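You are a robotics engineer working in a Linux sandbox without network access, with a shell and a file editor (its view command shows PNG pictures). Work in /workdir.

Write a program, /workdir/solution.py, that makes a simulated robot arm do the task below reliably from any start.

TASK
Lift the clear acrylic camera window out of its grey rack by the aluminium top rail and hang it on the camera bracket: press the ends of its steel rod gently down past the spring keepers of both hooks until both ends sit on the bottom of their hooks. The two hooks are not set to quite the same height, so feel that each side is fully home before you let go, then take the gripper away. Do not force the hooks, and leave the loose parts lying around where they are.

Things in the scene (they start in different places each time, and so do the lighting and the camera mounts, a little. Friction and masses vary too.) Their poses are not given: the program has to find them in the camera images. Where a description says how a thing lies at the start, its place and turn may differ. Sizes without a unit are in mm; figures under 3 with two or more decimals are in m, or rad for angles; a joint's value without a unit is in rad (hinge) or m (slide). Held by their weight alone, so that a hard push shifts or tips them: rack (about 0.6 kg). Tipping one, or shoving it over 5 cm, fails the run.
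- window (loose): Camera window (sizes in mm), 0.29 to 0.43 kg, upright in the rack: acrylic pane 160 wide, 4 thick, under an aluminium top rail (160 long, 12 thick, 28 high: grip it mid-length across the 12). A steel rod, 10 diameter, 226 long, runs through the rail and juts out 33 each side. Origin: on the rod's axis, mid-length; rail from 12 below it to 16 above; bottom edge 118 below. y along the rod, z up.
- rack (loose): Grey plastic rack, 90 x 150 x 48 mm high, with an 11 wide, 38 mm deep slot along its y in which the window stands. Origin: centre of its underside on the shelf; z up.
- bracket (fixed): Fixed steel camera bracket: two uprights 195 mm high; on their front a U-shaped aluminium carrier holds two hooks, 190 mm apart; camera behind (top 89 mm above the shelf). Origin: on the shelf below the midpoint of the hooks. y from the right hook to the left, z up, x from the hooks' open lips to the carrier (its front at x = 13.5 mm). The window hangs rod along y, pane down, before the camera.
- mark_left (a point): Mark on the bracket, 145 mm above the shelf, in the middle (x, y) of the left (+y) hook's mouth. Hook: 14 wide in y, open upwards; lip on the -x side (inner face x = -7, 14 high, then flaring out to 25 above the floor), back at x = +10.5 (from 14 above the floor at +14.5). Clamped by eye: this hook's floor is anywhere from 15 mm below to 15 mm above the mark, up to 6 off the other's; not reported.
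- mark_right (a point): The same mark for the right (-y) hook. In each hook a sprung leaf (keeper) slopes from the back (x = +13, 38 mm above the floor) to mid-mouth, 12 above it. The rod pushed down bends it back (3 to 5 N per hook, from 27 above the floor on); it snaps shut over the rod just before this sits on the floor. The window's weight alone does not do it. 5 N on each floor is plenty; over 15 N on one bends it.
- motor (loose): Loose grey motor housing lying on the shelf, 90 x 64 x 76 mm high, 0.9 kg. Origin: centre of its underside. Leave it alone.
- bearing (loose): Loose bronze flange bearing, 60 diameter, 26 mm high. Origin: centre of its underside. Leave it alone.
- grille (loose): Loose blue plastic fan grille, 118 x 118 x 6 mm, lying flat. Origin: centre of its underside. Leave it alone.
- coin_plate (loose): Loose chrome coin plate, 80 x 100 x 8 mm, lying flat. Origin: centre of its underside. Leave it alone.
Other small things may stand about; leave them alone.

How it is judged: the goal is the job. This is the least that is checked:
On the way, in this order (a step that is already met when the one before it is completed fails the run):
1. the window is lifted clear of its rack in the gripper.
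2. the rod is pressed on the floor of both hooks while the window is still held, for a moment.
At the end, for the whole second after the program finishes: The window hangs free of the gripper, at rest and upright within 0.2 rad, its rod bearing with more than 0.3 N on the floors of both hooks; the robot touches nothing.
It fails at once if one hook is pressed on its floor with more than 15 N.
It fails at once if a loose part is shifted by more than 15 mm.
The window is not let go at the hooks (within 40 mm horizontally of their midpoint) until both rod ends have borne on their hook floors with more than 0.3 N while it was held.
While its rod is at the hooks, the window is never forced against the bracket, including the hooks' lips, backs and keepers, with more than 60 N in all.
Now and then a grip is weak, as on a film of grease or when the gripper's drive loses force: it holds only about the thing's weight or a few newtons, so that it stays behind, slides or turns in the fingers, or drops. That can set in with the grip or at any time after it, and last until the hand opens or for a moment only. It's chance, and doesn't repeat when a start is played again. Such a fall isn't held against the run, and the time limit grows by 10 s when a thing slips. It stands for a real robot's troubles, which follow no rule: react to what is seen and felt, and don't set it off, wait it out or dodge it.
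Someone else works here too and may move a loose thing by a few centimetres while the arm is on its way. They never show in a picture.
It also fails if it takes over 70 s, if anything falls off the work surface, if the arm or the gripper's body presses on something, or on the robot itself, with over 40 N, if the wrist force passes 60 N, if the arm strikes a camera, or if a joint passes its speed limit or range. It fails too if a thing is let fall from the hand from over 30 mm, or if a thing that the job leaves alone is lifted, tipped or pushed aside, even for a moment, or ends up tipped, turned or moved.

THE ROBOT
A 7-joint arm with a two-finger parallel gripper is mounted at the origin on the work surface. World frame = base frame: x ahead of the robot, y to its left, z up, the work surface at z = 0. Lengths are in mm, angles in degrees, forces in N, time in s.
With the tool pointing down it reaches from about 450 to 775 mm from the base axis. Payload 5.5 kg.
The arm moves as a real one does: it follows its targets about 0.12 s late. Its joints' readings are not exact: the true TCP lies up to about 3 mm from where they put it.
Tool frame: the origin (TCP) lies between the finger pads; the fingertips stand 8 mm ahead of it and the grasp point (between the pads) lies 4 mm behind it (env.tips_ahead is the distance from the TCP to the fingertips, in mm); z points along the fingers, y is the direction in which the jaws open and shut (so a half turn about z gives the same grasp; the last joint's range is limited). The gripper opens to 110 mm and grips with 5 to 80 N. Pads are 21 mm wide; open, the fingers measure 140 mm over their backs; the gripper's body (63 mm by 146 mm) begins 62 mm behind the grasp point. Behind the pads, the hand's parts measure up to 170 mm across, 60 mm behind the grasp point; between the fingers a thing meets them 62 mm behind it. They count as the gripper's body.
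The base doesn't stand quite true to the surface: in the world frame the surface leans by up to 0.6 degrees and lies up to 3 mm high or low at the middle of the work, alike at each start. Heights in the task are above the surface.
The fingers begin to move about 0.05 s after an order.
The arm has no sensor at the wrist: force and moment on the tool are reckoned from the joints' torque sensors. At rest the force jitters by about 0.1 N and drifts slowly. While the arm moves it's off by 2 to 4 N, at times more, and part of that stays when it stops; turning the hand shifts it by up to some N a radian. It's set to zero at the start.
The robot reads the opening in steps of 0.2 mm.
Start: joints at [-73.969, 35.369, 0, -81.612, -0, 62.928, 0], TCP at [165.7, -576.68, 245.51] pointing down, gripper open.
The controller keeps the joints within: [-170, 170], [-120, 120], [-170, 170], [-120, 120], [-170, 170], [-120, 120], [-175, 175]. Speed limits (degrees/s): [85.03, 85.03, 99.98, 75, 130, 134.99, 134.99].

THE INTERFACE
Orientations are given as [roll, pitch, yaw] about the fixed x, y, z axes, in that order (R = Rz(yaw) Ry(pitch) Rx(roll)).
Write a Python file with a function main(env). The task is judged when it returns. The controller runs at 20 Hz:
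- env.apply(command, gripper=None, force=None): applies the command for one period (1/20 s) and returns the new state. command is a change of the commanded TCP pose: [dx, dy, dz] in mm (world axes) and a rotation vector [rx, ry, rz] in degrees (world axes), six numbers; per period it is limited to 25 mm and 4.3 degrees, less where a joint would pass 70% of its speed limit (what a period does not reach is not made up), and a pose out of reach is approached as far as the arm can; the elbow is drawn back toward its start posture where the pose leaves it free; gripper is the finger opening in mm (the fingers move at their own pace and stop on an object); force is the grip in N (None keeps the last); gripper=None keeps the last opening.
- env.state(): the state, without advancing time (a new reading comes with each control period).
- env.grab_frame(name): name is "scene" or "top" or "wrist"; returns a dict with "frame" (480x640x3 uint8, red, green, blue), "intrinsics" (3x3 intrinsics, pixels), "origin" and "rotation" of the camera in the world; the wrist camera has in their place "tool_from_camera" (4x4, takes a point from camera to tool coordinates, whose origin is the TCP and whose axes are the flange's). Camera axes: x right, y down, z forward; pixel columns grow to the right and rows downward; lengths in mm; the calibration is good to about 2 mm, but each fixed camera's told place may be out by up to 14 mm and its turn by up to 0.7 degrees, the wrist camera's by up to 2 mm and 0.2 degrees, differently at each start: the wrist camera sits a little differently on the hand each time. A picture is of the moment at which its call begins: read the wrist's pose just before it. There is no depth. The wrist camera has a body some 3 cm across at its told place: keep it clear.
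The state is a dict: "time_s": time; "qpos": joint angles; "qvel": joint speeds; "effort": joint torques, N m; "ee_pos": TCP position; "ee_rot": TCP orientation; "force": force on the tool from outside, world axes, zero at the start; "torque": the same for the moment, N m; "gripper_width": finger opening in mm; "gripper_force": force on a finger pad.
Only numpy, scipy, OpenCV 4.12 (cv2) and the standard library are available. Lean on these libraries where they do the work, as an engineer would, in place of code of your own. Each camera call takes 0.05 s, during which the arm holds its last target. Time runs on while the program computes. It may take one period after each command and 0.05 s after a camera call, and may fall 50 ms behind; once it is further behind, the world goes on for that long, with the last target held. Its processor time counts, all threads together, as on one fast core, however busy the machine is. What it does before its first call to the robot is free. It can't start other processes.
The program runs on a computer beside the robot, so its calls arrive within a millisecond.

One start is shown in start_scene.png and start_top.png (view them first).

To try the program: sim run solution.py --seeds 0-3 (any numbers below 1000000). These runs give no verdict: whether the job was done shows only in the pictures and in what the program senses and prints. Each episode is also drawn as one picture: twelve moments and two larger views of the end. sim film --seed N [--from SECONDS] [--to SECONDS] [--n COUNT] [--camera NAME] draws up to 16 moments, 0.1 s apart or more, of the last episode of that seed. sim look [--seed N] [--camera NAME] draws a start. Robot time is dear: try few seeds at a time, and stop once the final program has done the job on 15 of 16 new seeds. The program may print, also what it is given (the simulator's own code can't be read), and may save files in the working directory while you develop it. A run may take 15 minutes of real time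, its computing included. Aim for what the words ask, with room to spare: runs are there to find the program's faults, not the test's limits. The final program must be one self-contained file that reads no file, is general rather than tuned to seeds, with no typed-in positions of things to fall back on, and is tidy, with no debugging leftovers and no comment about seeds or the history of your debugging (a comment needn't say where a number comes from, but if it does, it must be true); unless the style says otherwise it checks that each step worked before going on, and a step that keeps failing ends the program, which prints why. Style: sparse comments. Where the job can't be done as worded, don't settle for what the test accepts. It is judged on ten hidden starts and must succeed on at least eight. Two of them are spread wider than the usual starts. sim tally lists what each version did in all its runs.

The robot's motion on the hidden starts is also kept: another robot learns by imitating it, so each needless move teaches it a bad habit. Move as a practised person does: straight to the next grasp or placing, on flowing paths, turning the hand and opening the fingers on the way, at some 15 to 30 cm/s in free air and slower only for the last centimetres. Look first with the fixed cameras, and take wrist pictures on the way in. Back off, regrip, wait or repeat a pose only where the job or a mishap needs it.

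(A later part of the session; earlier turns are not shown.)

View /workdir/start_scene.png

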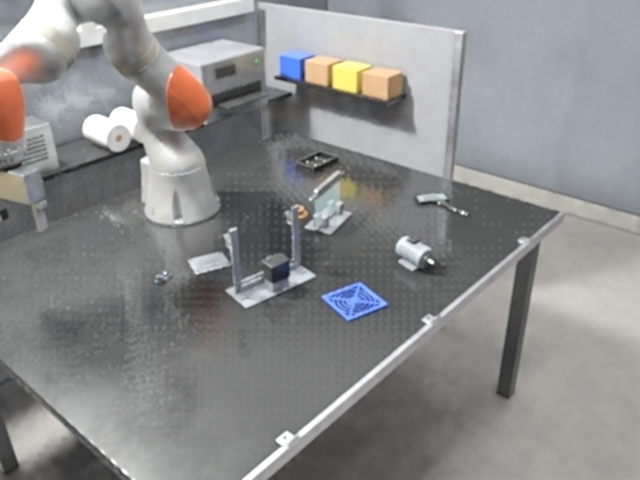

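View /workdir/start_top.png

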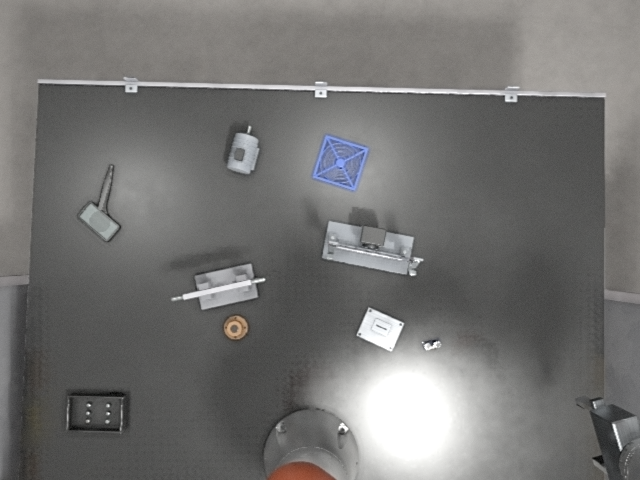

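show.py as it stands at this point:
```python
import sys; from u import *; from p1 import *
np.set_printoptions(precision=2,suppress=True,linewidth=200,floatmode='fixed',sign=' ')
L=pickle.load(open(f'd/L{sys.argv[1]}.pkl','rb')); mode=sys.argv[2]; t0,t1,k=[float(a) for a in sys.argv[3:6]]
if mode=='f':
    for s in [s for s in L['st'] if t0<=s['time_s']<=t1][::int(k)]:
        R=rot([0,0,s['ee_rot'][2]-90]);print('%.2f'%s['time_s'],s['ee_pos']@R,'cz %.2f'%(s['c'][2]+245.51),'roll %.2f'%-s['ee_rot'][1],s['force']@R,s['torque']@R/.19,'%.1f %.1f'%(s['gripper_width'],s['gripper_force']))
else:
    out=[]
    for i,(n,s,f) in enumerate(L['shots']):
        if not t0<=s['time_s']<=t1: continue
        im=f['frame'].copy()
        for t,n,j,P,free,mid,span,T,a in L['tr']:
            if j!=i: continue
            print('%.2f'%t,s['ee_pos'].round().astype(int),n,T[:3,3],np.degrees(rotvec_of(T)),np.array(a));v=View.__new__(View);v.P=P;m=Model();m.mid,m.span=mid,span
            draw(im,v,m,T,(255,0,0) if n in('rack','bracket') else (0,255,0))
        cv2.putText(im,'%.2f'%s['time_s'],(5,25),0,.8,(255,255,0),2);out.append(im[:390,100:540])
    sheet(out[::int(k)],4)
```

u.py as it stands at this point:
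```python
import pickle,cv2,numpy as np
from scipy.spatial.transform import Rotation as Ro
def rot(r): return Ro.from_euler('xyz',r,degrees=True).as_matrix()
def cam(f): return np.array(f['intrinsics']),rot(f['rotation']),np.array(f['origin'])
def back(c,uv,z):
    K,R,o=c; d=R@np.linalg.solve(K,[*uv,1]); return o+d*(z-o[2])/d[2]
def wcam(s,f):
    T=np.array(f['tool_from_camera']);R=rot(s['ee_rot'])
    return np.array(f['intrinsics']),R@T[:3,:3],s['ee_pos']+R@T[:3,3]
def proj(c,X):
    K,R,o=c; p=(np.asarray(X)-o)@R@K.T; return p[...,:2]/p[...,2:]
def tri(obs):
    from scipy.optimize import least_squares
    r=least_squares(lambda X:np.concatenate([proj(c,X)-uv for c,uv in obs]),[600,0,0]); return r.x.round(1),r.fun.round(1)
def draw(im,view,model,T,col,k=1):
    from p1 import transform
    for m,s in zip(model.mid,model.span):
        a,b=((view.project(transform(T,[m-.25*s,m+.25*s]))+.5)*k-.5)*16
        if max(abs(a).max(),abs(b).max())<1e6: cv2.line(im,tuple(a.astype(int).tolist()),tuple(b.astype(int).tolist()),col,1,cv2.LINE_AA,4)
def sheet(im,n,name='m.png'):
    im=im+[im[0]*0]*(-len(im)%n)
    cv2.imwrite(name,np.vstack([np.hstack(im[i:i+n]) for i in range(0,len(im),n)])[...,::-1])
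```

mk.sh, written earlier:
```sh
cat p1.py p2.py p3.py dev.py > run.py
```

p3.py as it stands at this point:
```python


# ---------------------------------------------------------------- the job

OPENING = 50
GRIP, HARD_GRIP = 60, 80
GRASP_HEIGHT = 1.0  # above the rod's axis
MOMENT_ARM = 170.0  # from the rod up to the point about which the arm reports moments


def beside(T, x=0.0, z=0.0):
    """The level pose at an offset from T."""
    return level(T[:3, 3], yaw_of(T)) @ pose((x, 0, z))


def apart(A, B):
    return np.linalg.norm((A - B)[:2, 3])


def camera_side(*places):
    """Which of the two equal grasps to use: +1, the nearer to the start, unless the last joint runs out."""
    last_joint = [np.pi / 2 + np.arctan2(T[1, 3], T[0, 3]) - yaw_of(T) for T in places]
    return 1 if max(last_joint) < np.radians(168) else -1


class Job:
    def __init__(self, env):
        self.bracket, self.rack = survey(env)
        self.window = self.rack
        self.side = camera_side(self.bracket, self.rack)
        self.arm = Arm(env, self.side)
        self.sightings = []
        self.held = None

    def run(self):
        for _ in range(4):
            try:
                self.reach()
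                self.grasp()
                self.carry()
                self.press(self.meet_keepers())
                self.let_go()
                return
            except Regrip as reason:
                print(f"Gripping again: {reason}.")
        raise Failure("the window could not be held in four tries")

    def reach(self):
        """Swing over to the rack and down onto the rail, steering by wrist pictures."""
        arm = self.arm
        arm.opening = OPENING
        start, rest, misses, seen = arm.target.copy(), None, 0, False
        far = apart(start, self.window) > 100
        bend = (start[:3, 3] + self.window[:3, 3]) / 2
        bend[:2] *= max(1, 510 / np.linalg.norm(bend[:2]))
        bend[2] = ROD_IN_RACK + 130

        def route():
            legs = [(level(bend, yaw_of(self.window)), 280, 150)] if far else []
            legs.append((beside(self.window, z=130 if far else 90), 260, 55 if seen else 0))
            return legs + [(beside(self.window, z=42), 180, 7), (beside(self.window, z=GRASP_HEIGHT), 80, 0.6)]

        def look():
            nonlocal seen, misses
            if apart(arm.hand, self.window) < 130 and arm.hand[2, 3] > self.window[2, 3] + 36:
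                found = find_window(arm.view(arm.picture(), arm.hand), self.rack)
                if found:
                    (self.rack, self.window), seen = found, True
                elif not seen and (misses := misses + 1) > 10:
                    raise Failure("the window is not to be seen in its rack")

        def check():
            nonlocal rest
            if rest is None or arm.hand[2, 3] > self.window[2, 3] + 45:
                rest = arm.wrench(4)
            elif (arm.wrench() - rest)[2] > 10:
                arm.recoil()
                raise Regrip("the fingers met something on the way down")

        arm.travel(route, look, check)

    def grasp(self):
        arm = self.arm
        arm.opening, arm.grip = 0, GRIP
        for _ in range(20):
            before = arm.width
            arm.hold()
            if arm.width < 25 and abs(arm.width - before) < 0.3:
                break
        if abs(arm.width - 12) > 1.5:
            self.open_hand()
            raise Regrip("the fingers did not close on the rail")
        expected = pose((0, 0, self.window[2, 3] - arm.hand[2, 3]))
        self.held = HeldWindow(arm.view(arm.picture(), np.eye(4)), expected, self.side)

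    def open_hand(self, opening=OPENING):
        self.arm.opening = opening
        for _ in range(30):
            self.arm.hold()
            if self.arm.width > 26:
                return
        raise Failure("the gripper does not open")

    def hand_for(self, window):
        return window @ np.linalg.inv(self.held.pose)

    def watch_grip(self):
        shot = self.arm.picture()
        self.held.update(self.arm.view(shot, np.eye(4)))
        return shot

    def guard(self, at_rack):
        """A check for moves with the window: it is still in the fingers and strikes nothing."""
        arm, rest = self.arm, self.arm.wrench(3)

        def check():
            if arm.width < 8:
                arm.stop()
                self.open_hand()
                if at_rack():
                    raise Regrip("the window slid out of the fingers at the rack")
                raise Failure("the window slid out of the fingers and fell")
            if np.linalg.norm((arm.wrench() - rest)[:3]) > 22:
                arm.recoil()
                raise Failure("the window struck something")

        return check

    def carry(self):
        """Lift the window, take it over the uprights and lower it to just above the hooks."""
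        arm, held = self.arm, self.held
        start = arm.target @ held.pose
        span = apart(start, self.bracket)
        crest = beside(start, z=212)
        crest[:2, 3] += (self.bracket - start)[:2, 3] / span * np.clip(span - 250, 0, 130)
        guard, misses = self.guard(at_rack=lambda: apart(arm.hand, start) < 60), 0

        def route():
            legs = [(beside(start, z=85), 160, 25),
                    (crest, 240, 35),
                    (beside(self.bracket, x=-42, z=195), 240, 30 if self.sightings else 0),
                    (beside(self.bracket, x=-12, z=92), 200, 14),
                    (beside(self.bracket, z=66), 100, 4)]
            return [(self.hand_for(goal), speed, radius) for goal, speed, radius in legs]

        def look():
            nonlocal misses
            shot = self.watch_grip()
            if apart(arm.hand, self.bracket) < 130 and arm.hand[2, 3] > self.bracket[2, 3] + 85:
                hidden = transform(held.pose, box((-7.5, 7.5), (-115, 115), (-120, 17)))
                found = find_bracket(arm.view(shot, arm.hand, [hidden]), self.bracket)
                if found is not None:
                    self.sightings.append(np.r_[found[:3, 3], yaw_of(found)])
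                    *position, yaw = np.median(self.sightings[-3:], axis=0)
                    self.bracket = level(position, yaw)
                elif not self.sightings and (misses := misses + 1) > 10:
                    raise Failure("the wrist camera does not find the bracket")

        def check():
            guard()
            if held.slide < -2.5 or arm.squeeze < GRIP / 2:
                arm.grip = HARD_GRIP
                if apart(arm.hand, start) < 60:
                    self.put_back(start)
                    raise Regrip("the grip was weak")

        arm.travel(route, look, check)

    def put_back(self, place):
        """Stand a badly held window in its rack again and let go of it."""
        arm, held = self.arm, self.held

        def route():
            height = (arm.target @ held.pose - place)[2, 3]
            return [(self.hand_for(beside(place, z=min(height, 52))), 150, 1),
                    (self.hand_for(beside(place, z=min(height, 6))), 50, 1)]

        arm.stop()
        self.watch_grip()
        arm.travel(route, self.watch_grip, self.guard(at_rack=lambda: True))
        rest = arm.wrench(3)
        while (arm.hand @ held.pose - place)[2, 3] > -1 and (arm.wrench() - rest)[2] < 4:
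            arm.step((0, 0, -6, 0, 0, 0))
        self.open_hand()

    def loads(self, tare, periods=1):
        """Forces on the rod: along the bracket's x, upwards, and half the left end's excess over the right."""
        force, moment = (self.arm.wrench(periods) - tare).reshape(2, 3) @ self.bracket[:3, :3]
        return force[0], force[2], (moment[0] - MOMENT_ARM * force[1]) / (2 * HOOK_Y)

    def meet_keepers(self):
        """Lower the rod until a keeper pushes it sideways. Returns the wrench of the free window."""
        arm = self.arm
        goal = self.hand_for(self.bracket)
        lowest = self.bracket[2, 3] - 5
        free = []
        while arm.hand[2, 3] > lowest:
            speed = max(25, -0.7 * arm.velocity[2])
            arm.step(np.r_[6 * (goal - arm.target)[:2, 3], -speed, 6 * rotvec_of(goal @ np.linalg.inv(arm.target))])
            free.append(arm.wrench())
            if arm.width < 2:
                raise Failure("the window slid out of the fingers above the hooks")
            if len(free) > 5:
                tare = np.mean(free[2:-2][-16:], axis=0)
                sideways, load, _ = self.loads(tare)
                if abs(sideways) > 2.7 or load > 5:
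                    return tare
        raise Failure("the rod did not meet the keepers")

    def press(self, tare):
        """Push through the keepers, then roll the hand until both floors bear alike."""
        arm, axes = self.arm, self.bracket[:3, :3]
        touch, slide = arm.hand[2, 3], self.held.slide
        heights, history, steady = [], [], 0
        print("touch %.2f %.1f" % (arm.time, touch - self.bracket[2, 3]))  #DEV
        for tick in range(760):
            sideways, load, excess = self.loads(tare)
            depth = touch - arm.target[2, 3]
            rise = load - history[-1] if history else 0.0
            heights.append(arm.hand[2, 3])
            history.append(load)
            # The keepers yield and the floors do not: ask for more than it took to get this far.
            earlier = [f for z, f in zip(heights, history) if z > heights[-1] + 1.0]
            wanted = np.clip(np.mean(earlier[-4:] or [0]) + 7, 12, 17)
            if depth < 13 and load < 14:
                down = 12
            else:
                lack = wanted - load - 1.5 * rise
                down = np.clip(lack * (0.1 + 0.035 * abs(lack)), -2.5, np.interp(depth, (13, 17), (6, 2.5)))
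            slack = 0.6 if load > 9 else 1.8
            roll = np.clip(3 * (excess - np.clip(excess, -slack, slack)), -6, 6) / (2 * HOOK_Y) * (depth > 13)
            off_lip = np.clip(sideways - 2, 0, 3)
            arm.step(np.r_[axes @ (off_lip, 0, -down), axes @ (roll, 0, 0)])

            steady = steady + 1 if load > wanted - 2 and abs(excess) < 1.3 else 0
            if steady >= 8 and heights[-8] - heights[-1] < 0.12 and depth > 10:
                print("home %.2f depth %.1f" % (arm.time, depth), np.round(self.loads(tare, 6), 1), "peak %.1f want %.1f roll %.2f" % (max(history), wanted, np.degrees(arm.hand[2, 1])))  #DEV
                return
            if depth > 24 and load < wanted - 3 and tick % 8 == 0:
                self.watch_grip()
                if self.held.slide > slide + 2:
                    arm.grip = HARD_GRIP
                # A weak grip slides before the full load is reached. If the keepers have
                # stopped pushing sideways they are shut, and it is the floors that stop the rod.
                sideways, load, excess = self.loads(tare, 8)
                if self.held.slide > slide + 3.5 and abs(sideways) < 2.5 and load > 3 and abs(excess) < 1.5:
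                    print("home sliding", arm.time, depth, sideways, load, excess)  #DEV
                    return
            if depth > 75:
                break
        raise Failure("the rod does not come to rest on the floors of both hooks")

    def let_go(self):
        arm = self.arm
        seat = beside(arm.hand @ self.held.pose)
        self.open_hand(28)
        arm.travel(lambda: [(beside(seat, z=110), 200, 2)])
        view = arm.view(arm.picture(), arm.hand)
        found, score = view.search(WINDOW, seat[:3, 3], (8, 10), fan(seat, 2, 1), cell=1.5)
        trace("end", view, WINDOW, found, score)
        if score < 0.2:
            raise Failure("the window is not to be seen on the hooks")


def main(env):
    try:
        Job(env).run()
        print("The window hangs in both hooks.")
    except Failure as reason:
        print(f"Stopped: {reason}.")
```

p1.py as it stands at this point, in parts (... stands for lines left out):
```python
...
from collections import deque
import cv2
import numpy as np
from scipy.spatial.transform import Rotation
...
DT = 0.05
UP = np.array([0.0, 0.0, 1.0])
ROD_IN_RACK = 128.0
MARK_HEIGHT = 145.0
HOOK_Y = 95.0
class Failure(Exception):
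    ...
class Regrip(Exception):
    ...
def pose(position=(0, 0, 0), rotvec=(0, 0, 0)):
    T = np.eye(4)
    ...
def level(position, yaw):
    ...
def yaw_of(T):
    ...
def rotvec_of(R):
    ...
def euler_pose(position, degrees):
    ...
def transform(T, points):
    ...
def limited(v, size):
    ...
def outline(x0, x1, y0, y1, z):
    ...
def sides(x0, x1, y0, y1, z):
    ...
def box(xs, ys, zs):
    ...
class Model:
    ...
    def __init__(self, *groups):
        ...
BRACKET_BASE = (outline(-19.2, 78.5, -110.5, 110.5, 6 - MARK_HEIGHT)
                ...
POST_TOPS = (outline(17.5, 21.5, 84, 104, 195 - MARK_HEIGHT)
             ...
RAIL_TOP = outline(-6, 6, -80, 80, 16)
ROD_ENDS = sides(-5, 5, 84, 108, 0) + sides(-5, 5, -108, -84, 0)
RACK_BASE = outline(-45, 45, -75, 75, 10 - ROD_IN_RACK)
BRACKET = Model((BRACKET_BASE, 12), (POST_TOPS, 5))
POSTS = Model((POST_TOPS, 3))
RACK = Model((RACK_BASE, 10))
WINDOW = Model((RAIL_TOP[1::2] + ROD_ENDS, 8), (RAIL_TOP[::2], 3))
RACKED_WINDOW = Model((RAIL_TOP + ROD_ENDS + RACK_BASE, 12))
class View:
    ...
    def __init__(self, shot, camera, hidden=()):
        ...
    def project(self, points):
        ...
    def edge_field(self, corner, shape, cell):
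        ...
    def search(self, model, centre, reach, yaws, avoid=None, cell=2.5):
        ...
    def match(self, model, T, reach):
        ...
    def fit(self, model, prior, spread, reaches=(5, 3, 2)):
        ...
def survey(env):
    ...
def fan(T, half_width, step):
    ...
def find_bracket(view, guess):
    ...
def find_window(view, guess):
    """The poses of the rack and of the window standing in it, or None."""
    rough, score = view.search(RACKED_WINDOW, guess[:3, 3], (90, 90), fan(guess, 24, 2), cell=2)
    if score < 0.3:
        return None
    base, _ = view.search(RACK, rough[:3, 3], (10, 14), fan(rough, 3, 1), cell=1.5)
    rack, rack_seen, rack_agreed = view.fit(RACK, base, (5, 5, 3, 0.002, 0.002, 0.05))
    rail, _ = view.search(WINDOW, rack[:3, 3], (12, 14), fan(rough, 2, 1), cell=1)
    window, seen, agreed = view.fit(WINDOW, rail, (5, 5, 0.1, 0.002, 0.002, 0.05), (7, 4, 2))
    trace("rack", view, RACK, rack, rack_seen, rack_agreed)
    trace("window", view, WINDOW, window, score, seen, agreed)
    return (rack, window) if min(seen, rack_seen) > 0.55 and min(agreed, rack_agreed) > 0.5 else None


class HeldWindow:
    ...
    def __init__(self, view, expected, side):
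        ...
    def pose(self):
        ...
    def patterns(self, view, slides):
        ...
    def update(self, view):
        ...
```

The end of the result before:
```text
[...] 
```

```bash
cd /workdir; python3 show.py 480763 p 4 99 1 | grep held;  python3 -c "
from u import *
L=pickle.load(open('d/L480763.pkl','rb'))['st']
print([(round(s['time_s'],2),round(s['gripper_force'],1),round(s['gripper_width'],1)) for s in L if s['gripper_width']<13 and s['gripper_force']<59])"; python3 show.py 513943 p 1 99 1 >/dev/null
```

View /workdir/m.png

```text
4.52 [ 537 -121  127] held [ 0.20 -0.13  0.02] [ 0.00  0.00 -0.01] [ 0.00  0.00  0.95  0.95  0.64  0.28]
5.12 [ 541 -109  229] held [ 0.20 -0.13  0.02] [ 0.00  0.00 -0.01] [ 0.00  0.00  0.86  0.86  0.57  0.26]
5.72 [550 -51 336] held [ 0.20 -0.13  0.02] [ 0.00  0.00 -0.01] [ 0.00  0.00  0.61  0.61  0.48  0.27]
6.07 [ 554   25  340] held [ 0.20 -0.13  0.02] [ 0.00  0.00 -0.01] [ 0.00  0.00  0.65  0.65  0.38  0.14]
6.42 [ 558  104  339] held [ 0.20 -0.13  0.02] [ 0.00  0.00 -0.01] [ 0.00  0.00  0.71  0.71  0.41  0.18]
6.72 [ 558  160  338] held [ 0.20 -0.13  0.02] [ 0.00  0.00 -0.01] [ 0.00  0.00  0.78  0.78  0.47  0.23]
7.07 [ 565  184  303] held [ 0.20 -0.13 -3.98] [ 0.00  0.00 -0.01] [-4.00 -4.00  0.76  0.56  0.76  0.38]
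7.37 [ 578  179  255] held [ 0.20 -0.13 -3.98] [ 0.00  0.00 -0.01] [-4.00 -4.00  0.81  0.81  0.54  0.28]
7.72 [ 589  173  222] held [ 0.20 -0.13 -3.98] [ 0.00  0.00 -0.01] [-4.00 -4.00  0.87  0.87  0.58  0.27]
[(6.92, 30.1, 11.9), (6.97, 24.8, 11.9)]
```

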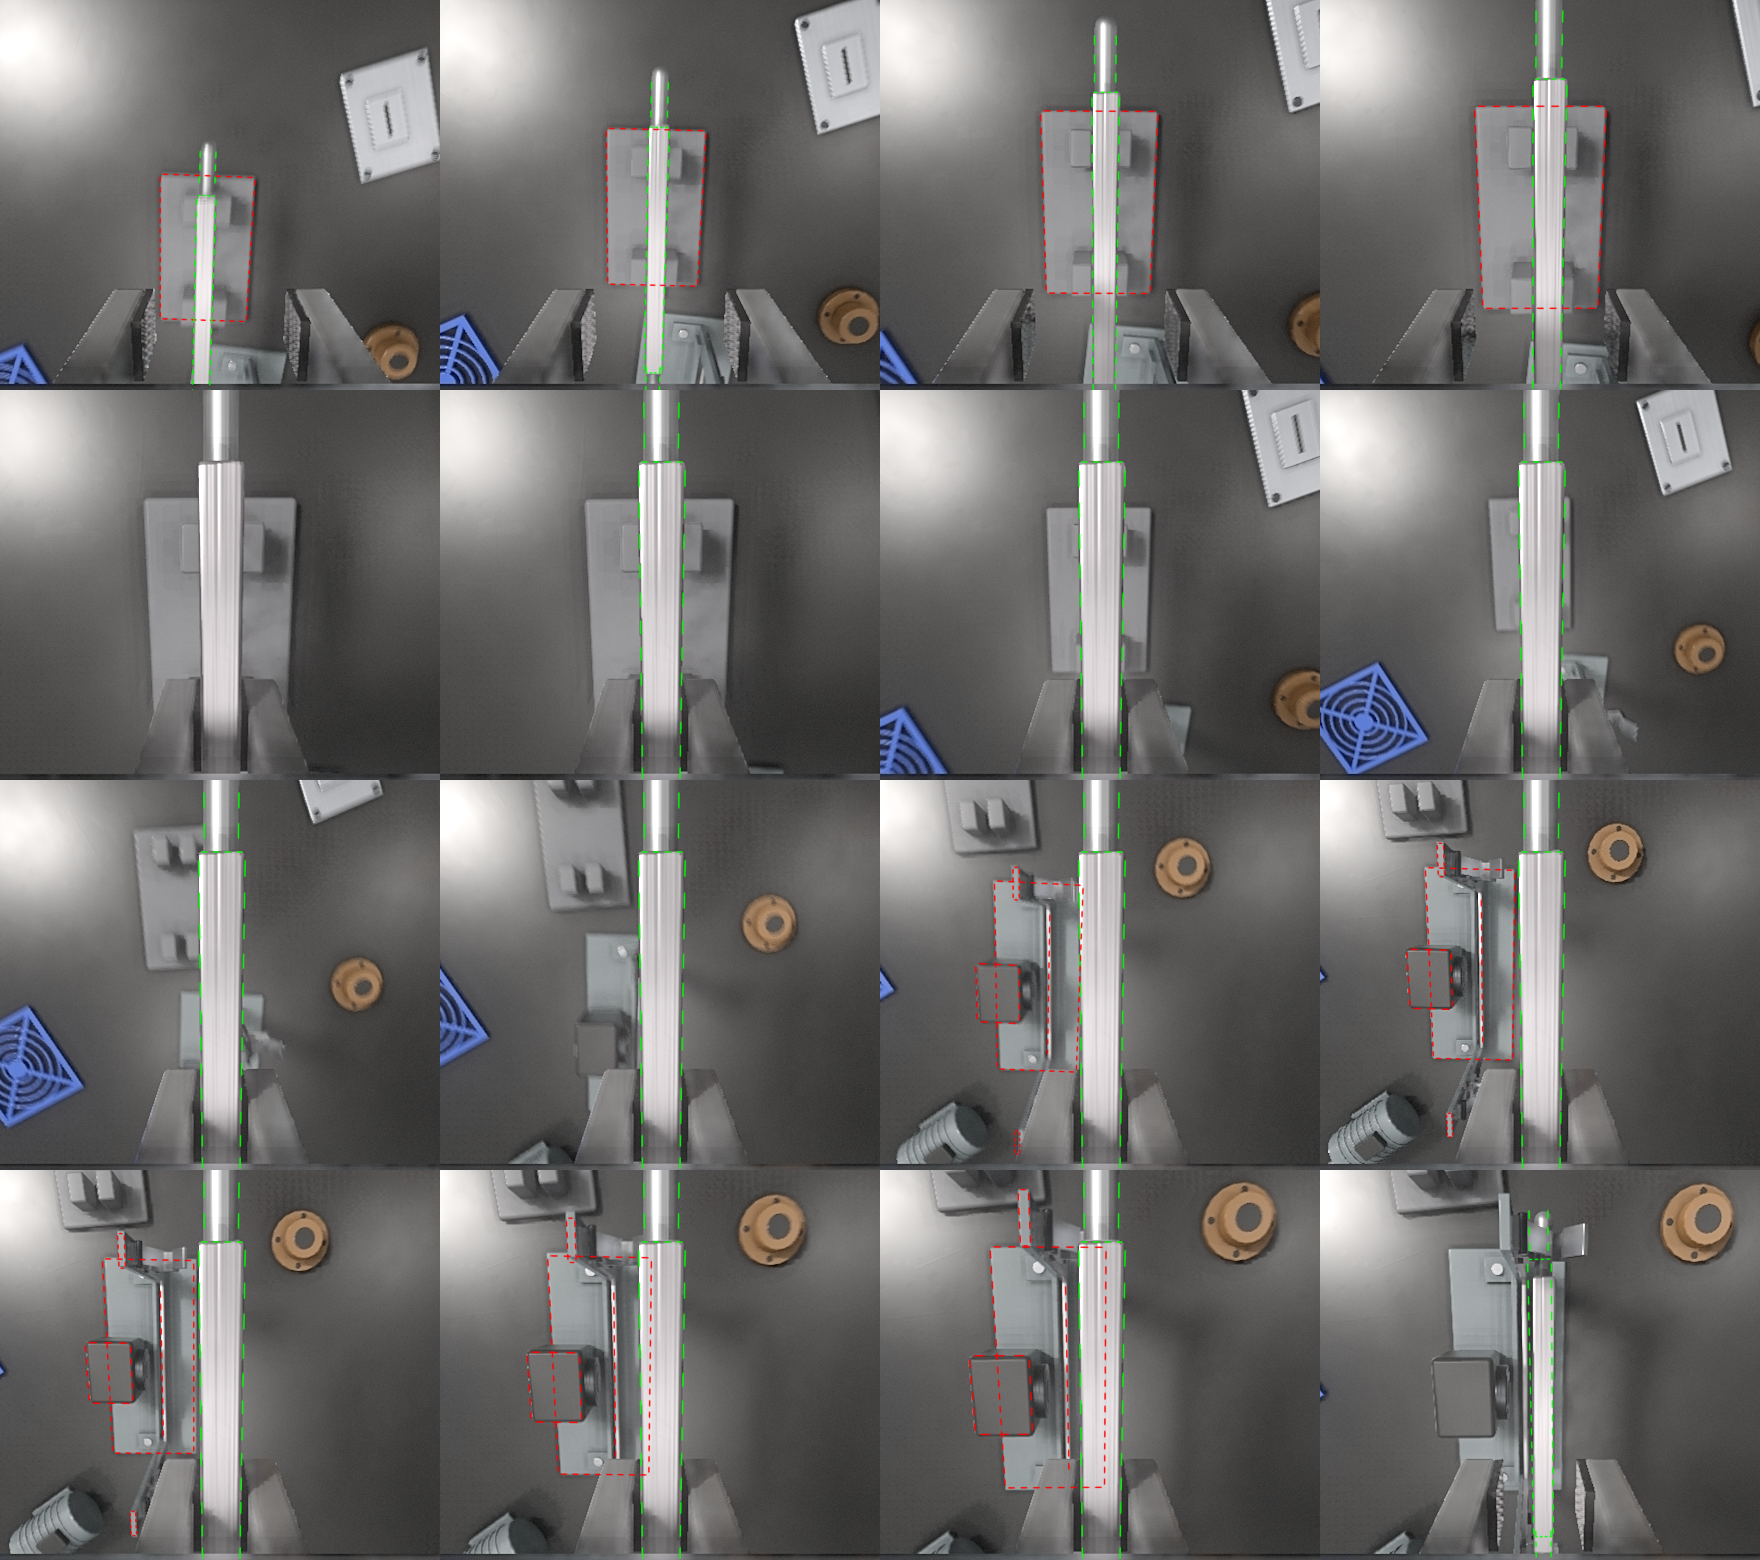

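```bash
cd /workdir; sed -i 's/self.sightings\[-3:\]/self.sightings[-5:]/; s/arm.squeeze < GRIP \/ 2/arm.squeeze < 0.6 * GRIP/' p3.py; sed -i 's/min(agreed, rack_agreed) > 0.5/agreed > 0.35 and rack_agreed > 0.5/' p1.py
cat > inj.py <<'E'
_I=dict(n=0,done=False,t=None)
_ap=_Env.apply
def _apply(s,c,gripper=None,force=None):
    k=int(abs(_L['shots'][0][2]['origin'][0])*1000); st=s.e.state(); z=st['ee_pos'][2]
    if gripper==0 and st['gripper_width']<13 and _I['t'] is None: _I['t']=st['time_s']; _I['z']=z
    if gripper==0 and _I['t'] and not _I['done']:
        if k==508442:   # stays behind
            if z>_I['z']+32: _I['done']=True
            elif st['time_s']>_I['t']+.1: gripper=12.3
        if k==472268 and z>_I['z']+55:  # brief slip above the slot
            gripper=12.1; _I['n']+=1; _I['done']=_I['n']>=1
        if k==458780 and st['time_s']>11: force=5   # weak while pressing
    if gripper and _I['t']: _I['done']=True
    return _ap(s,c,gripper,force)
_Env.apply=_apply
E
sh mk.sh; cat run.py inj.py > runi.py; sim run runi.py --seeds 3,6,7; python3 show.py 508442 f 5.2 10 3;echo; python3 show.py 472268 f 4.8 11 3; python3 show.py 472268 p 4 12 1 | grep held;  python3 show.py 458780 f 11.5 20 6
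```

```text
seed 3: ran (22.28 s, 0.18 s of it while the program computed)
  peaks (forces smoothed over 0.04 s; joint_speed as a share of its limit): {'wrist_N': 10.18, 'joint_speed': 0.41}
  printed:
    Gripping again: the grip was weak.
    touch 15.03 28.9
    home 19.88 depth 21.7 [-0.5 11.6 -0.1] peak 12.4 want 12.0 roll 1.19
    The window hangs in both hooks.
    log 508442 t=21.0
seed 6: ran (22.53 s, 0.18 s of it while the program computed)
  peaks (forces smoothed over 0.04 s; joint_speed as a share of its limit): {'wrist_N': 11.08, 'joint_speed': 0.4}
  printed:
    Gripping again: the grip was weak.
    touch 16.08 29.2
    home 20.13 depth 20.3 [-2.  11.8 -0.3] peak 12.0 want 12.0 roll -0.38
    The window hangs in both hooks.
    log 472268 t=21.2
seed 7: ran (18.58 s, 0.23 s of it while the program computed)
  peaks (forces smoothed over 0.04 s; joint_speed as a share of its limit): {'wrist_N': 9.17, 'joint_speed': 0.41}
  printed:
    touch 11.97 21.6
    home 16.12 depth 19.6 [-3.6 11.2  0.5] peak 11.6 want 12.0 roll -0.01
    The window hangs in both hooks.
    log 458780 t=17.2
seed 3 drawn, picture: /workdir/pics/film_17_3.png
seed 6 drawn, picture: /workdir/pics/film_17_6.png
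seed 7 drawn, picture: /workdir/pics/film_17_7.png
3 run
5.23 [ 576.69   41.17  121.27] cz 120.76 roll -0.00 [ 0.51  0.13 -2.35] [-0.39 -0.07 -0.07] 50.1 0.0
5.38 [ 576.74   41.17  120.80] cz 120.76 roll 0.00 [ 3.50 -0.23 -3.88] [-0.33 -1.82 -0.13] 11.9 60.0
5.58 [ 576.56   41.16  121.46] cz 126.76 roll -0.00 [ 0.63 -0.15 -7.51] [-0.41 -0.20 -0.22] 11.9 60.0
5.73 [ 576.59   41.11  131.07] cz 136.12 roll -0.00 [ 0.46 -1.04 -3.08] [-0.46 -0.25 -0.17] 11.6 80.0
5.93 [ 576.67   41.06  135.21] cz 133.03 roll -0.00 [ 0.26 -0.90 -5.44] [-0.76  0.05  0.03] 11.6 80.0
6.13 [ 576.38   40.84  131.86] cz 131.13 roll -0.00 [ 0.33  0.91 -5.13] [ 0.09 -0.12 -0.03] 11.6 80.0
6.28 [ 576.38   40.82  130.75] cz 130.23 roll -0.00 [ 0.55 -0.10 -4.19] [-0.04 -0.17 -0.05] 11.6 80.0
6.43 [ 576.38   40.81  129.83] cz 129.33 roll -0.00 [ 0.21 -0.02 -3.86] [ 0.05 -0.21 -0.02] 11.6 80.0
6.58 [ 576.39   40.81  128.94] cz 128.43 roll -0.00 [ 0.30  0.66 -3.50] [ 0.36 -0.25 -0.01] 11.6 80.0
6.73 [ 576.39   40.81  128.04] cz 127.53 roll -0.00 [ 0.38  0.70 -3.08] [ 0.52 -0.17  0.06] 11.6 80.0
6.88 [ 576.39   40.80  127.14] cz 126.63 roll -0.00 [-0.27  0.54 -3.59] [ 0.32 -0.03  0.10] 11.6 80.0
7.03 [ 576.37   40.80  126.23] cz 125.73 roll -0.00 [-0.94  0.11 -3.62] [ 0.24  0.14  0.22] 11.6 80.0
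7.18 [ 576.39   40.81  125.34] cz 124.83 roll -0.00 [-0.61 -0.25 -3.84] [-0.05  0.16  0.11] 11.6 80.0
7.33 [ 576.38   40.81  124.44] cz 124.23 roll -0.00 [-1.13 -0.51 -4.19] [-0.09  0.24  0.19] 11.6 80.0
7.48 [ 576.44   40.81  124.30] cz 126.23 roll -0.00 [-1.43 -0.57 -1.46] [-0.27  0.41  0.24] 45.5 0.0
7.63 [ 576.32   40.80  131.07] cz 146.63 roll -0.00 [-0.51 -0.76 -4.76] [-0.58  0.26  0.08] 49.9 0.0
7.78 [ 576.51   40.81  157.93] cz 179.79 roll -0.00 [-0.61 -0.12 -2.37] [-0.59  0.35  0.22] 50.1 0.0
7.93 [ 576.69   40.82  186.23] cz 202.03 roll -0.00 [-0.10 -0.28 -0.19] [-0.29  0.06  0.00] 50.1 0.0
8.13 [ 576.57   40.11  204.23] cz 205.92 roll 0.00 [-1.69 -1.30 -0.88] [-0.90  0.66  0.29] 50.1 0.0
8.33 [ 576.07   38.61  199.02] cz 188.41 roll 0.00 [-0.88 -1.53  0.30] [-0.68  0.36  0.04] 50.1 0.0
8.48 [ 576.29   38.45  181.94] cz 170.01 roll 0.00 [-0.85  0.33 -2.46] [-0.20  0.35  0.26] 50.1 0.0
8.63 [ 576.53   38.45  167.33] cz 158.20 roll 0.00 [-0.50  0.12 -1.40] [-0.24  0.19  0.19] 50.1 0.0
8.78 [ 576.62   38.48  154.76] cz 146.20 roll 0.00 [-0.71 -0.02 -1.11] [-0.25  0.31  0.11] 50.1 0.0
8.93 [ 576.72   38.50  141.49] cz 131.80 roll 0.00 [ 0.03  0.06 -1.28] [-0.21  0.01  0.04] 50.1 0.0
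9.08 [ 576.63   38.49  129.30] cz 124.36 roll -0.00 [-0.43  0.55 -2.09] [-0.05  0.20  0.07] 50.1 0.0
9.23 [ 576.66   38.49  123.62] cz 122.09 roll -0.00 [-1.39 -0.37 -1.04] [-0.16  0.43  0.32] 50.1 0.0
9.38 [ 576.68   38.49  122.19] cz 122.09 roll -0.00 [-1.58  0.02 -1.23] [-0.17  0.62  0.40] 24.0 0.0
9.58 [ 576.70   38.48  122.17] cz 124.09 roll -0.00 [-1.03  0.11 -4.37] [-0.16  0.13  0.42] 11.9 60.0
9.73 [ 576.41   38.47  128.78] cz 144.49 roll -0.00 [-0.65 -0.91 -8.72] [-0.58  0.24  0.14] 11.9 60.0
9.93 [ 576.60   38.48  153.88] cz 170.89 roll -0.00 [-1.19 -0.23 -4.49] [-0.05  0.28  0.26] 11.9 60.0

4.88 [ 526.72 -364.38  139.96] cz 154.26 roll 0.00 [-1.11  1.50 -4.47] [ 1.54  1.32  0.35] 11.9 60.0
5.03 [ 526.50 -364.39  161.11] cz 178.26 roll 0.01 [-0.39  1.39 -2.90] [ 0.97 -0.03  0.88] 11.9 60.0
5.18 [ 526.31 -363.61  186.51] cz 209.17 roll 0.02 [-2.03 -0.63 -6.05] [ 0.81  2.64 -0.83] 11.9 60.0
5.33 [ 525.68 -357.16  216.58] cz 226.94 roll -0.01 [-1.36  2.87  0.96] [ 1.59  0.65  0.63] 11.6 80.0
5.53 [ 525.11 -353.87  227.15] cz 225.72 roll -0.00 [-1.44  0.95 -1.49] [ 0.15  0.61 -0.44] 11.6 80.0
5.68 [ 525.33 -355.23  220.90] cz 206.41 roll -0.01 [-0.52  0.84  0.56] [-0.05 -0.37 -0.10] 11.6 80.0
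5.88 [ 525.70 -360.09  197.59] cz 183.86 roll -0.00 [ 0.55  0.88 -2.96] [ 0.41 -1.06  1.12] 11.6 80.0
6.03 [ 525.74 -363.23  181.42] cz 175.75 roll 0.02 [-0.20  2.24 -4.26] [ 1.62 -0.04  1.57] 11.6 80.0
6.23 [ 525.89 -364.66  174.78] cz 171.74 roll 0.01 [-0.13  1.20 -1.60] [ 0.44 -0.68  0.82] 11.6 80.0
6.43 [ 525.90 -364.81  167.14] cz 162.74 roll 0.01 [-2.61  0.47 -2.34] [-0.02  1.46 -1.13] 11.6 80.0
6.58 [ 525.96 -364.86  160.41] cz 155.24 roll 0.01 [-0.92  0.86 -3.12] [ 0.61  0.60  0.10] 11.6 80.0
6.78 [ 525.93 -364.80  150.71] cz 146.24 roll 0.01 [-0.29  1.66 -2.52] [ 0.87 -0.62  0.49] 11.6 80.0
6.93 [ 526.01 -364.84  143.93] cz 138.74 roll 0.00 [ 0.09  0.54 -2.28] [ 0.22 -0.84  0.12] 11.6 80.0
7.13 [ 525.98 -364.78  134.25] cz 130.91 roll 0.01 [-1.53  0.40 -2.49] [-0.19 -0.33 -1.32] 11.6 80.0
7.28 [ 526.02 -364.80  130.32] cz 129.11 roll 0.01 [-0.26  0.06 -1.76] [-0.59 -1.65 -0.67] 11.6 80.0
7.43 [ 526.04 -364.80  128.78] cz 128.21 roll 0.00 [-0.09  0.60 -1.51] [-0.40 -1.63 -0.44] 11.6 80.0
7.58 [ 526.05 -364.81  127.85] cz 127.31 roll 0.00 [-0.28 -0.11 -1.66] [-0.62 -1.53 -0.69] 11.6 80.0
7.73 [ 526.05 -364.81  126.94] cz 126.41 roll 0.00 [ 0.38  0.60 -1.16] [-0.50 -2.22 -0.12] 11.6 80.0
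7.88 [ 526.06 -364.81  126.05] cz 125.51 roll 0.00 [ 0.41  1.09 -1.44] [ 0.05 -2.10  0.31] 11.6 80.0
8.03 [ 526.05 -364.81  125.14] cz 124.61 roll 0.00 [ 0.01  0.85 -1.70] [-0.12 -1.87 -0.03] 11.6 80.0
8.18 [ 526.05 -364.82  124.24] cz 123.71 roll 0.00 [-0.59  0.47 -1.57] [-0.38 -1.42 -0.74] 11.6 80.0
8.33 [ 526.06 -364.81  123.35] cz 122.81 roll 0.00 [-0.46  1.06 -1.96] [ 0.31 -1.26 -0.15] 11.6 80.0
8.48 [ 526.06 -364.81  122.45] cz 121.91 roll 0.00 [-0.26  0.98 -1.73] [ 0.32 -1.31 -0.16] 11.6 80.0
8.63 [ 526.04 -364.85  121.95] cz 121.91 roll 0.00 [-0.99  1.29  1.24] [ 0.39 -0.31  0.47] 37.0 0.0
8.78 [ 525.93 -364.78  124.77] cz 133.91 roll 0.01 [-1.38  1.38 -1.06] [ 0.74  0.42  0.34] 49.4 0.0
8.93 [ 525.88 -364.76  144.80] cz 168.30 roll 0.03 [-0.96  0.85 -1.42] [ 0.75  0.91 -0.03] 50.1 0.0
9.08 [ 526.21 -365.00  176.13] cz 194.08 roll -0.01 [-0.99 -0.51  0.81] [-0.10  1.16 -0.98] 50.1 0.0
9.28 [ 526.23 -364.91  201.68] cz 207.57 roll -0.02 [-0.80 -0.86  0.21] [-0.50  0.66 -1.04] 50.1 0.0
9.43 [ 526.39 -364.68  206.22] cz 200.07 roll -0.02 [-1.41 -1.50  1.55] [-0.69  1.58 -1.97] 50.1 0.0
9.63 [ 526.28 -364.58  191.96] cz 177.36 roll -0.02 [-0.58 -0.05  1.20] [-0.34  0.09 -0.39] 50.1 0.0
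9.78 [ 525.92 -364.32  174.14] cz 164.30 roll 0.01 [-1.46  0.37  0.25] [-0.11  0.61 -0.54] 50.1 0.0
9.93 [ 525.90 -364.30  160.96] cz 152.30 roll 0.00 [-1.93  1.82  0.24] [ 1.32  1.24  0.33] 50.1 0.0
10.08 [ 525.92 -364.34  148.41] cz 137.90 roll -0.00 [-0.98  1.78  2.68] [ 0.27 -0.82  0.76] 50.1 0.0
10.23 [ 525.85 -364.27  134.69] cz 127.49 roll 0.00 [-0.65  0.30 -0.37] [ 0.08  0.27 -0.22] 50.1 0.0
10.38 [ 525.79 -364.23  126.44] cz 123.70 roll 0.01 [-2.37  0.25  0.06] [-0.22  1.17 -1.10] 50.1 0.0
10.53 [ 525.80 -364.23  123.68] cz 123.38 roll 0.01 [-1.50  0.75  0.96] [-0.16  0.36 -0.35] 40.9 0.0
10.68 [ 525.95 -364.28  123.44] cz 123.38 roll -0.01 [-1.19  1.16  1.72] [ 0.18 -1.06 -0.52] 11.9 60.0
10.88 [ 525.78 -364.15  126.15] cz 135.38 roll 0.02 [-0.48  1.26 -5.87] [ 0.94 -0.87 -0.37] 11.9 60.0
4.78 [ 627 -130  128] held [-0.27 -0.59  0.50] [ 0.00 -0.00 -0.00] [ 0.00  0.00  0.96  0.96  0.60  0.04]
5.43 [ 622 -122  225] held [-0.27 -0.59  0.50] [ 0.00 -0.00 -0.00] [ 0.00  0.00  0.84  0.84  0.58  0.06]
5.68 [ 622 -123  221] held [-0.27 -0.59  0.50] [ 0.00 -0.00 -0.00] [ 0.00  0.00  0.92  0.92  0.61  0.05]
6.03 [ 626 -130  181] held [-0.27 -0.59  0.50] [ 0.00 -0.00 -0.00] [ 0.00  0.00  0.94  0.94  0.63  0.05]
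6.33 [ 627 -131  172] held [-0.27 -0.59  0.50] [ 0.00 -0.00 -0.00] [ 0.00  0.00  0.96  0.96  0.63  0.05]
6.68 [ 627 -131  155] held [-0.27 -0.59  0.50] [ 0.00 -0.00 -0.00] [ 0.00  0.00  0.96  0.96  0.63  0.04]
7.03 [ 627 -131  139] held [-0.27 -0.59  0.50] [ 0.00 -0.00 -0.00] [ 0.00  0.00  0.96  0.96  0.59  0.02]
10.93 [ 626 -131  130] held [-0.24 -0.33 -1.61] [ 0.00 -0.00  0.00] [ 0.00  0.00  0.97  0.97  0.59  0.08]
11.53 [ 620 -121  232] held [-0.24 -0.33 -1.61] [ 0.00 -0.00  0.00] [ 0.00  0.00  0.89  0.89  0.54  0.09]
11.53 [ 575.48 -330.12  178.47] cz 175.94 roll 0.00 [ 1.95 -2.09 -3.03] [-1.32 -1.18  0.05] 12.1 5.0
11.82 [ 575.48 -330.12  170.97] cz 168.44 roll 0.00 [ 0.53 -0.72 -2.83] [-0.40 -0.25  0.10] 12.1 5.0
12.12 [ 575.17 -330.08  164.20] cz 162.89 roll 0.01 [-5.14 -1.46  1.56] [-0.72  5.36  0.11] 11.9 5.0
12.43 [ 575.13 -330.08  160.45] cz 159.29 roll 0.01 [-6.52 -1.07  1.71] [-0.52  6.57  0.12] 11.9 5.0
12.72 [ 575.11 -330.06  156.83] cz 155.69 roll 0.02 [-6.03  0.85  2.56] [ 0.76  6.58 -0.45] 11.9 5.0
13.03 [ 575.09 -330.07  153.20] cz 152.09 roll 0.02 [-6.87  0.60  1.53] [ 0.51  6.93 -0.18] 11.9 5.0
13.32 [ 575.45 -330.10  150.89] cz 150.62 roll -0.00 [-1.13 -0.51  1.92] [-0.03  1.75 -0.55] 12.6 5.1
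13.62 [ 575.56 -330.15  150.24] cz 149.97 roll -0.02 [-0.24 -0.83  3.25] [ 0.09  0.81 -0.59] 12.6 5.0
13.93 [ 575.57 -330.13  149.60] cz 149.30 roll -0.01 [-0.47 -1.08  2.34] [ 0.28  0.75 -0.50] 12.6 5.0
14.22 [ 575.52 -330.11  148.69] cz 148.37 roll -0.01 [-1.09 -1.29  0.68] [ 0.04  1.04 -0.24] 12.6 5.0
14.53 [ 575.42 -330.05  147.69] cz 147.57 roll -0.00 [-1.39 -1.22 -2.59] [ 0.04  1.31 -0.20] 12.3 5.0
14.82 [ 575.47 -330.12  146.95] cz 146.82 roll -0.01 [-0.40 -2.00 -2.46] [-1.08  0.30  0.80] 12.1 5.0
15.12 [ 575.46 -330.13  146.21] cz 146.07 roll -0.01 [ 0.13 -1.83 -2.87] [-1.01 -0.08  0.47] 12.1 5.0
15.43 [ 575.52 -330.17  145.69] cz 145.47 roll -0.01 [-1.44 -1.54  4.18] [-0.27  1.39  0.52] 11.9 5.0
15.72 [ 575.58 -330.22  145.65] cz 145.34 roll -0.01 [-2.38 -1.45  7.93] [-0.15  2.40  0.64] 11.9 5.0
16.02 [ 575.60 -330.23  145.63] cz 145.29 roll -0.01 [-2.55 -1.25  8.89] [-0.09  2.57  0.54] 11.9 5.0
16.32 [ 575.54 -330.17  145.29] cz 145.29 roll -0.00 [ 0.05 -1.87 -0.12] [-1.00 -0.07  0.40] 27.1 0.0
16.62 [ 575.67 -330.36  165.49] cz 185.28 roll 0.02 [-0.15 -1.53 -2.40] [-1.22 -0.38  0.32] 28.1 0.0
16.93 [ 576.66 -331.15  222.63] cz 239.13 roll -0.01 [-0.85 -0.16 -0.26] [-0.53  0.01  0.29] 28.1 0.0
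```

```bash
cd /workdir; cat > ed.py <<'E'
def sub(f,*pairs):
    s=open(f).read()
    for a,b in pairs:
        assert s.count(a)==1,a
        s=s.replace(a,b)
    open(f,'w').write(s)
E
python3 - <<'E'
from ed import sub
sub('p3.py',("heights, history, steady = [], [], 0","heights, history, steady, gave_way = [], [], 0, False"),
("            # The keepers yield and","            gave_way |= depth > 14 and np.mean(history[-3:]) < 2.2\n            # The keepers yield and"),
('''                if self.held.slide > slide + 2:
                    arm.grip = HARD_GRIP
                # A weak grip slides before the full load is reached. If the keepers have
                # stopped pushing sideways they are shut, and it is the floors that stop the rod.
''','''                slid = self.held.slide - slide
                if slid > 2:
                    arm.grip = HARD_GRIP
                # A weak grip slides before the full load is reached. If the keepers have given
                # way and no longer push sideways, it is the floors that stop the rod.
'''),
("                if self.held.slide > slide + 3.5 and abs(sideways) < 2.5 and load","                shut = gave_way and depth - slid > 17 and abs(sideways) < 3\n                if shut and slid > 3.5 and load"),
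("        bend[2] = ROD_IN_RACK + 130\n","        bend[2] = ROD_IN_RACK + 130\n        # For the flipped grasp the hand must turn the way in which the last joint has room.\n        bend = level(bend, yaw_of(self.window) if self.side > 0 else yaw_of(start) + np.pi / 2)\n"),
("[(level(bend, yaw_of(self.window)), 280, 150)]","[(bend, 260, 150)]"),
("        goal = self.hand_for(self.bracket)\n","        goal = self.hand_for(self.bracket)\n"),
("Push through the keepers, then roll","Push through the keepers and roll"))
E
cat > inj.py <<'E'
_I=dict(n=0,done=False,t=None,g=11.8)
_ap=_Env.apply
_key=lambda:int(abs(_L['shots'][0][2]['origin'][0])*1000)
_cs=camera_side
def camera_side(*a): return -1 if _key()==508442 else _cs(*a)
def _apply(s,c,gripper=None,force=None):
    k=_key(); st=s.e.state(); z=st['ee_pos'][2]; fake=False
    if gripper==0 and st['gripper_width']<13 and _I['t'] is None: _I['t']=st['time_s']; _I['z']=z
    elif gripper and _I['t']: _I['done']=True
    if gripper==0 and _I['t'] and not _I['done']:
        if k==508442:
            if z>_I['z']+30: _I['done']=True
            elif st['time_s']>_I['t']+.07: gripper=12.4; fake=True
        if k==458780 and st['time_s']>11.2:
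            force=5
            if z<160: _I['g']+=np.clip(.01*(st['gripper_force']-1.9),-.02,.02); gripper=_I['g']
    r=_ap(s,c,gripper,force)
    return dict(r,gripper_force=60.) if fake or k==508442 else r
_Env.apply=_apply
E
sh mk.sh; cat run.py inj.py > runi.py; sim run runi.py --seeds 3,7; python3 show.py 508442 f 4.2 9 4;  python3 show.py 458780 f 11.5 40 8;  python3 show.py 458780 p 12 50 1
```

```text
seed 3: ran (20.87 s, 0.23 s of it while the program computed)
  peaks (forces smoothed over 0.04 s; joint_speed as a share of its limit): {'wrist_N': 10.68, 'joint_speed': 0.41}
  printed:
    Gripping again: the window slid out of the fingers at the rack.
    touch 13.43 32.4
    home 18.43 depth 21.5 [-0.7 11.7  0.5] peak 11.8 want 12.0 roll 0.95
    The window hangs in both hooks.
    log 508442 t=19.5
seed 7: stopped at 37.99 s: the program stopped with an error, or used up its computing time (37.99 s, 0.19 s of it while the program computed)
  peaks (forces smoothed over 0.04 s; joint_speed as a share of its limit): {'wrist_N': 8.69, 'joint_speed': 0.41}
  printed:
    Traceback (most recent call last):
      File "/workdir/runi.py", line 678, in main
        k=int(abs(_L['shots'][0][2]['origin'][0])*1000); print('log',k,'t=%.1f'%env.state()['time_s']); _pk.dump(_L,open('d/L%d.pkl'%k,'wb'))
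                                                                                                        ~~~~~~~~^^^^^^^^^^^^^^^^^^^^^^^^^^^^^
    OSError: [Errno 27] File too large
    touch 12.04 21.4
    home 36.89 depth 63.4 [-1.3 11.1 -0.4] peak 11.3 want 12.0 roll -0.02
    The window hangs in both hooks.
    log 458780 t=38.0
seed 3 drawn, picture: /workdir/pics/film_19_3.png
seed 7 drawn, picture: /workdir/pics/film_19_7.png
2 run
4.22 [-577.88  -37.55  169.35] cz 160.01 roll -0.00 [ 3.58  1.67 -0.89] [ 0.48 -1.17 -0.73] 50.1 0.0
4.47 [-577.50  -38.56  149.86] cz 141.63 roll 0.01 [ 3.52  1.57  0.80] [ 0.48 -1.17 -0.70] 50.1 0.0
4.67 [-576.89  -39.90  134.14] cz 125.49 roll 0.00 [ 3.76  1.09 -1.31] [ 0.02 -1.12 -0.74] 50.1 0.0
4.88 [-575.99  -39.70  123.54] cz 122.22 roll 0.01 [ 2.88  0.60 -0.83] [ 0.14 -0.93 -0.63] 50.1 0.0
5.08 [-575.80  -39.53  122.07] cz 122.02 roll 0.01 [ 2.95  1.46 -1.30] [ 0.17 -0.91 -0.55] 24.0 0.0
5.33 [-575.68  -39.50  122.76] cz 128.02 roll 0.01 [ 2.84  1.57 -2.91] [ 0.23 -0.98 -0.47] 12.1 0.1
5.58 [-575.68  -39.37  146.40] cz 158.01 roll 0.01 [ 2.36  1.61 -1.72] [ 0.08 -0.62 -0.33] 12.3 0.0
5.83 [-575.76  -39.32  159.51] cz 157.81 roll 0.01 [ 1.43  2.44 -0.31] [ 0.55 -0.43 -0.26] 0.7 0.0
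6.03 [-575.61  -39.24  157.18] cz 157.01 roll 0.01 [ 2.08  1.70 -1.67] [ 0.20 -0.62 -0.32] 9.7 0.0
6.22 [-575.47  -39.21  159.89] cz 169.01 roll 0.01 [ 2.99  1.97 -3.30] [ 0.38 -0.85 -0.47] 48.9 0.0
6.47 [-575.35  -38.95  184.39] cz 191.41 roll 0.01 [ 3.11  1.92 -0.59] [ 0.26 -0.88 -0.54] 50.1 0.0
6.72 [-574.46  -38.41  187.16] cz 177.65 roll 0.01 [ 2.48  1.09  1.48] [ 0.25 -0.81 -0.52] 50.1 0.0
6.97 [-574.35  -37.87  167.08] cz 159.77 roll 0.01 [ 3.84  2.14 -0.44] [ 0.57 -1.28 -0.63] 50.1 0.0
7.17 [-574.44  -37.20  152.28] cz 143.77 roll 0.01 [ 2.77  2.28 -1.07] [ 0.53 -0.80 -0.40] 50.1 0.0
7.38 [-574.32  -36.73  134.42] cz 126.47 roll 0.01 [ 3.65  2.13 -1.48] [ 0.50 -1.10 -0.63] 50.1 0.0
7.58 [-574.17  -36.56  123.83] cz 121.77 roll 0.01 [ 2.55  3.15 -1.57] [ 0.81 -0.78 -0.36] 50.1 0.0
7.78 [-574.20  -36.52  121.61] cz 121.53 roll 0.01 [ 2.40  2.32 -0.96] [ 0.57 -0.69 -0.41] 24.0 0.0
8.03 [-574.10  -36.50  122.23] cz 127.53 roll 0.01 [ 1.71  2.07 -5.82] [ 0.67  0.34 -0.29] 11.9 59.9
8.28 [-574.05  -36.48  145.91] cz 162.33 roll 0.01 [ 3.10  1.36 -7.73] [ 0.07 -0.86 -0.53] 11.9 59.9
8.47 [-574.18  -36.41  177.22] cz 197.09 roll 0.01 [ 3.17  0.35 -7.60] [-0.59 -0.74 -0.66] 11.9 59.9
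8.68 [-568.23  -24.66  212.88] cz 231.56 roll 0.00 [ 2.75  0.01 -5.48] [-0.44 -0.68 -0.63] 11.9 59.9
8.93 [-551.52    7.58  252.99] cz 271.36 roll 0.01 [ 2.40  1.66 -7.03] [-0.15 -0.65 -0.46] 11.9 59.9
Traceback (most recent call last):
  File "/workdir/show.py", line 3, in <module>
    L=pickle.load(open(f'd/L{sys.argv[1]}.pkl','rb')); mode=sys.argv[2]; t0,t1,k=[float(a) for a in sys.argv[3:6]]
_pickle.UnpicklingError: pickle data was truncated
Traceback (most recent call last):
  File "/workdir/show.py", line 3, in <module>
    L=pickle.load(open(f'd/L{sys.argv[1]}.pkl','rb')); mode=sys.argv[2]; t0,t1,k=[float(a) for a in sys.argv[3:6]]
_pickle.UnpicklingError: pickle data was truncated
```

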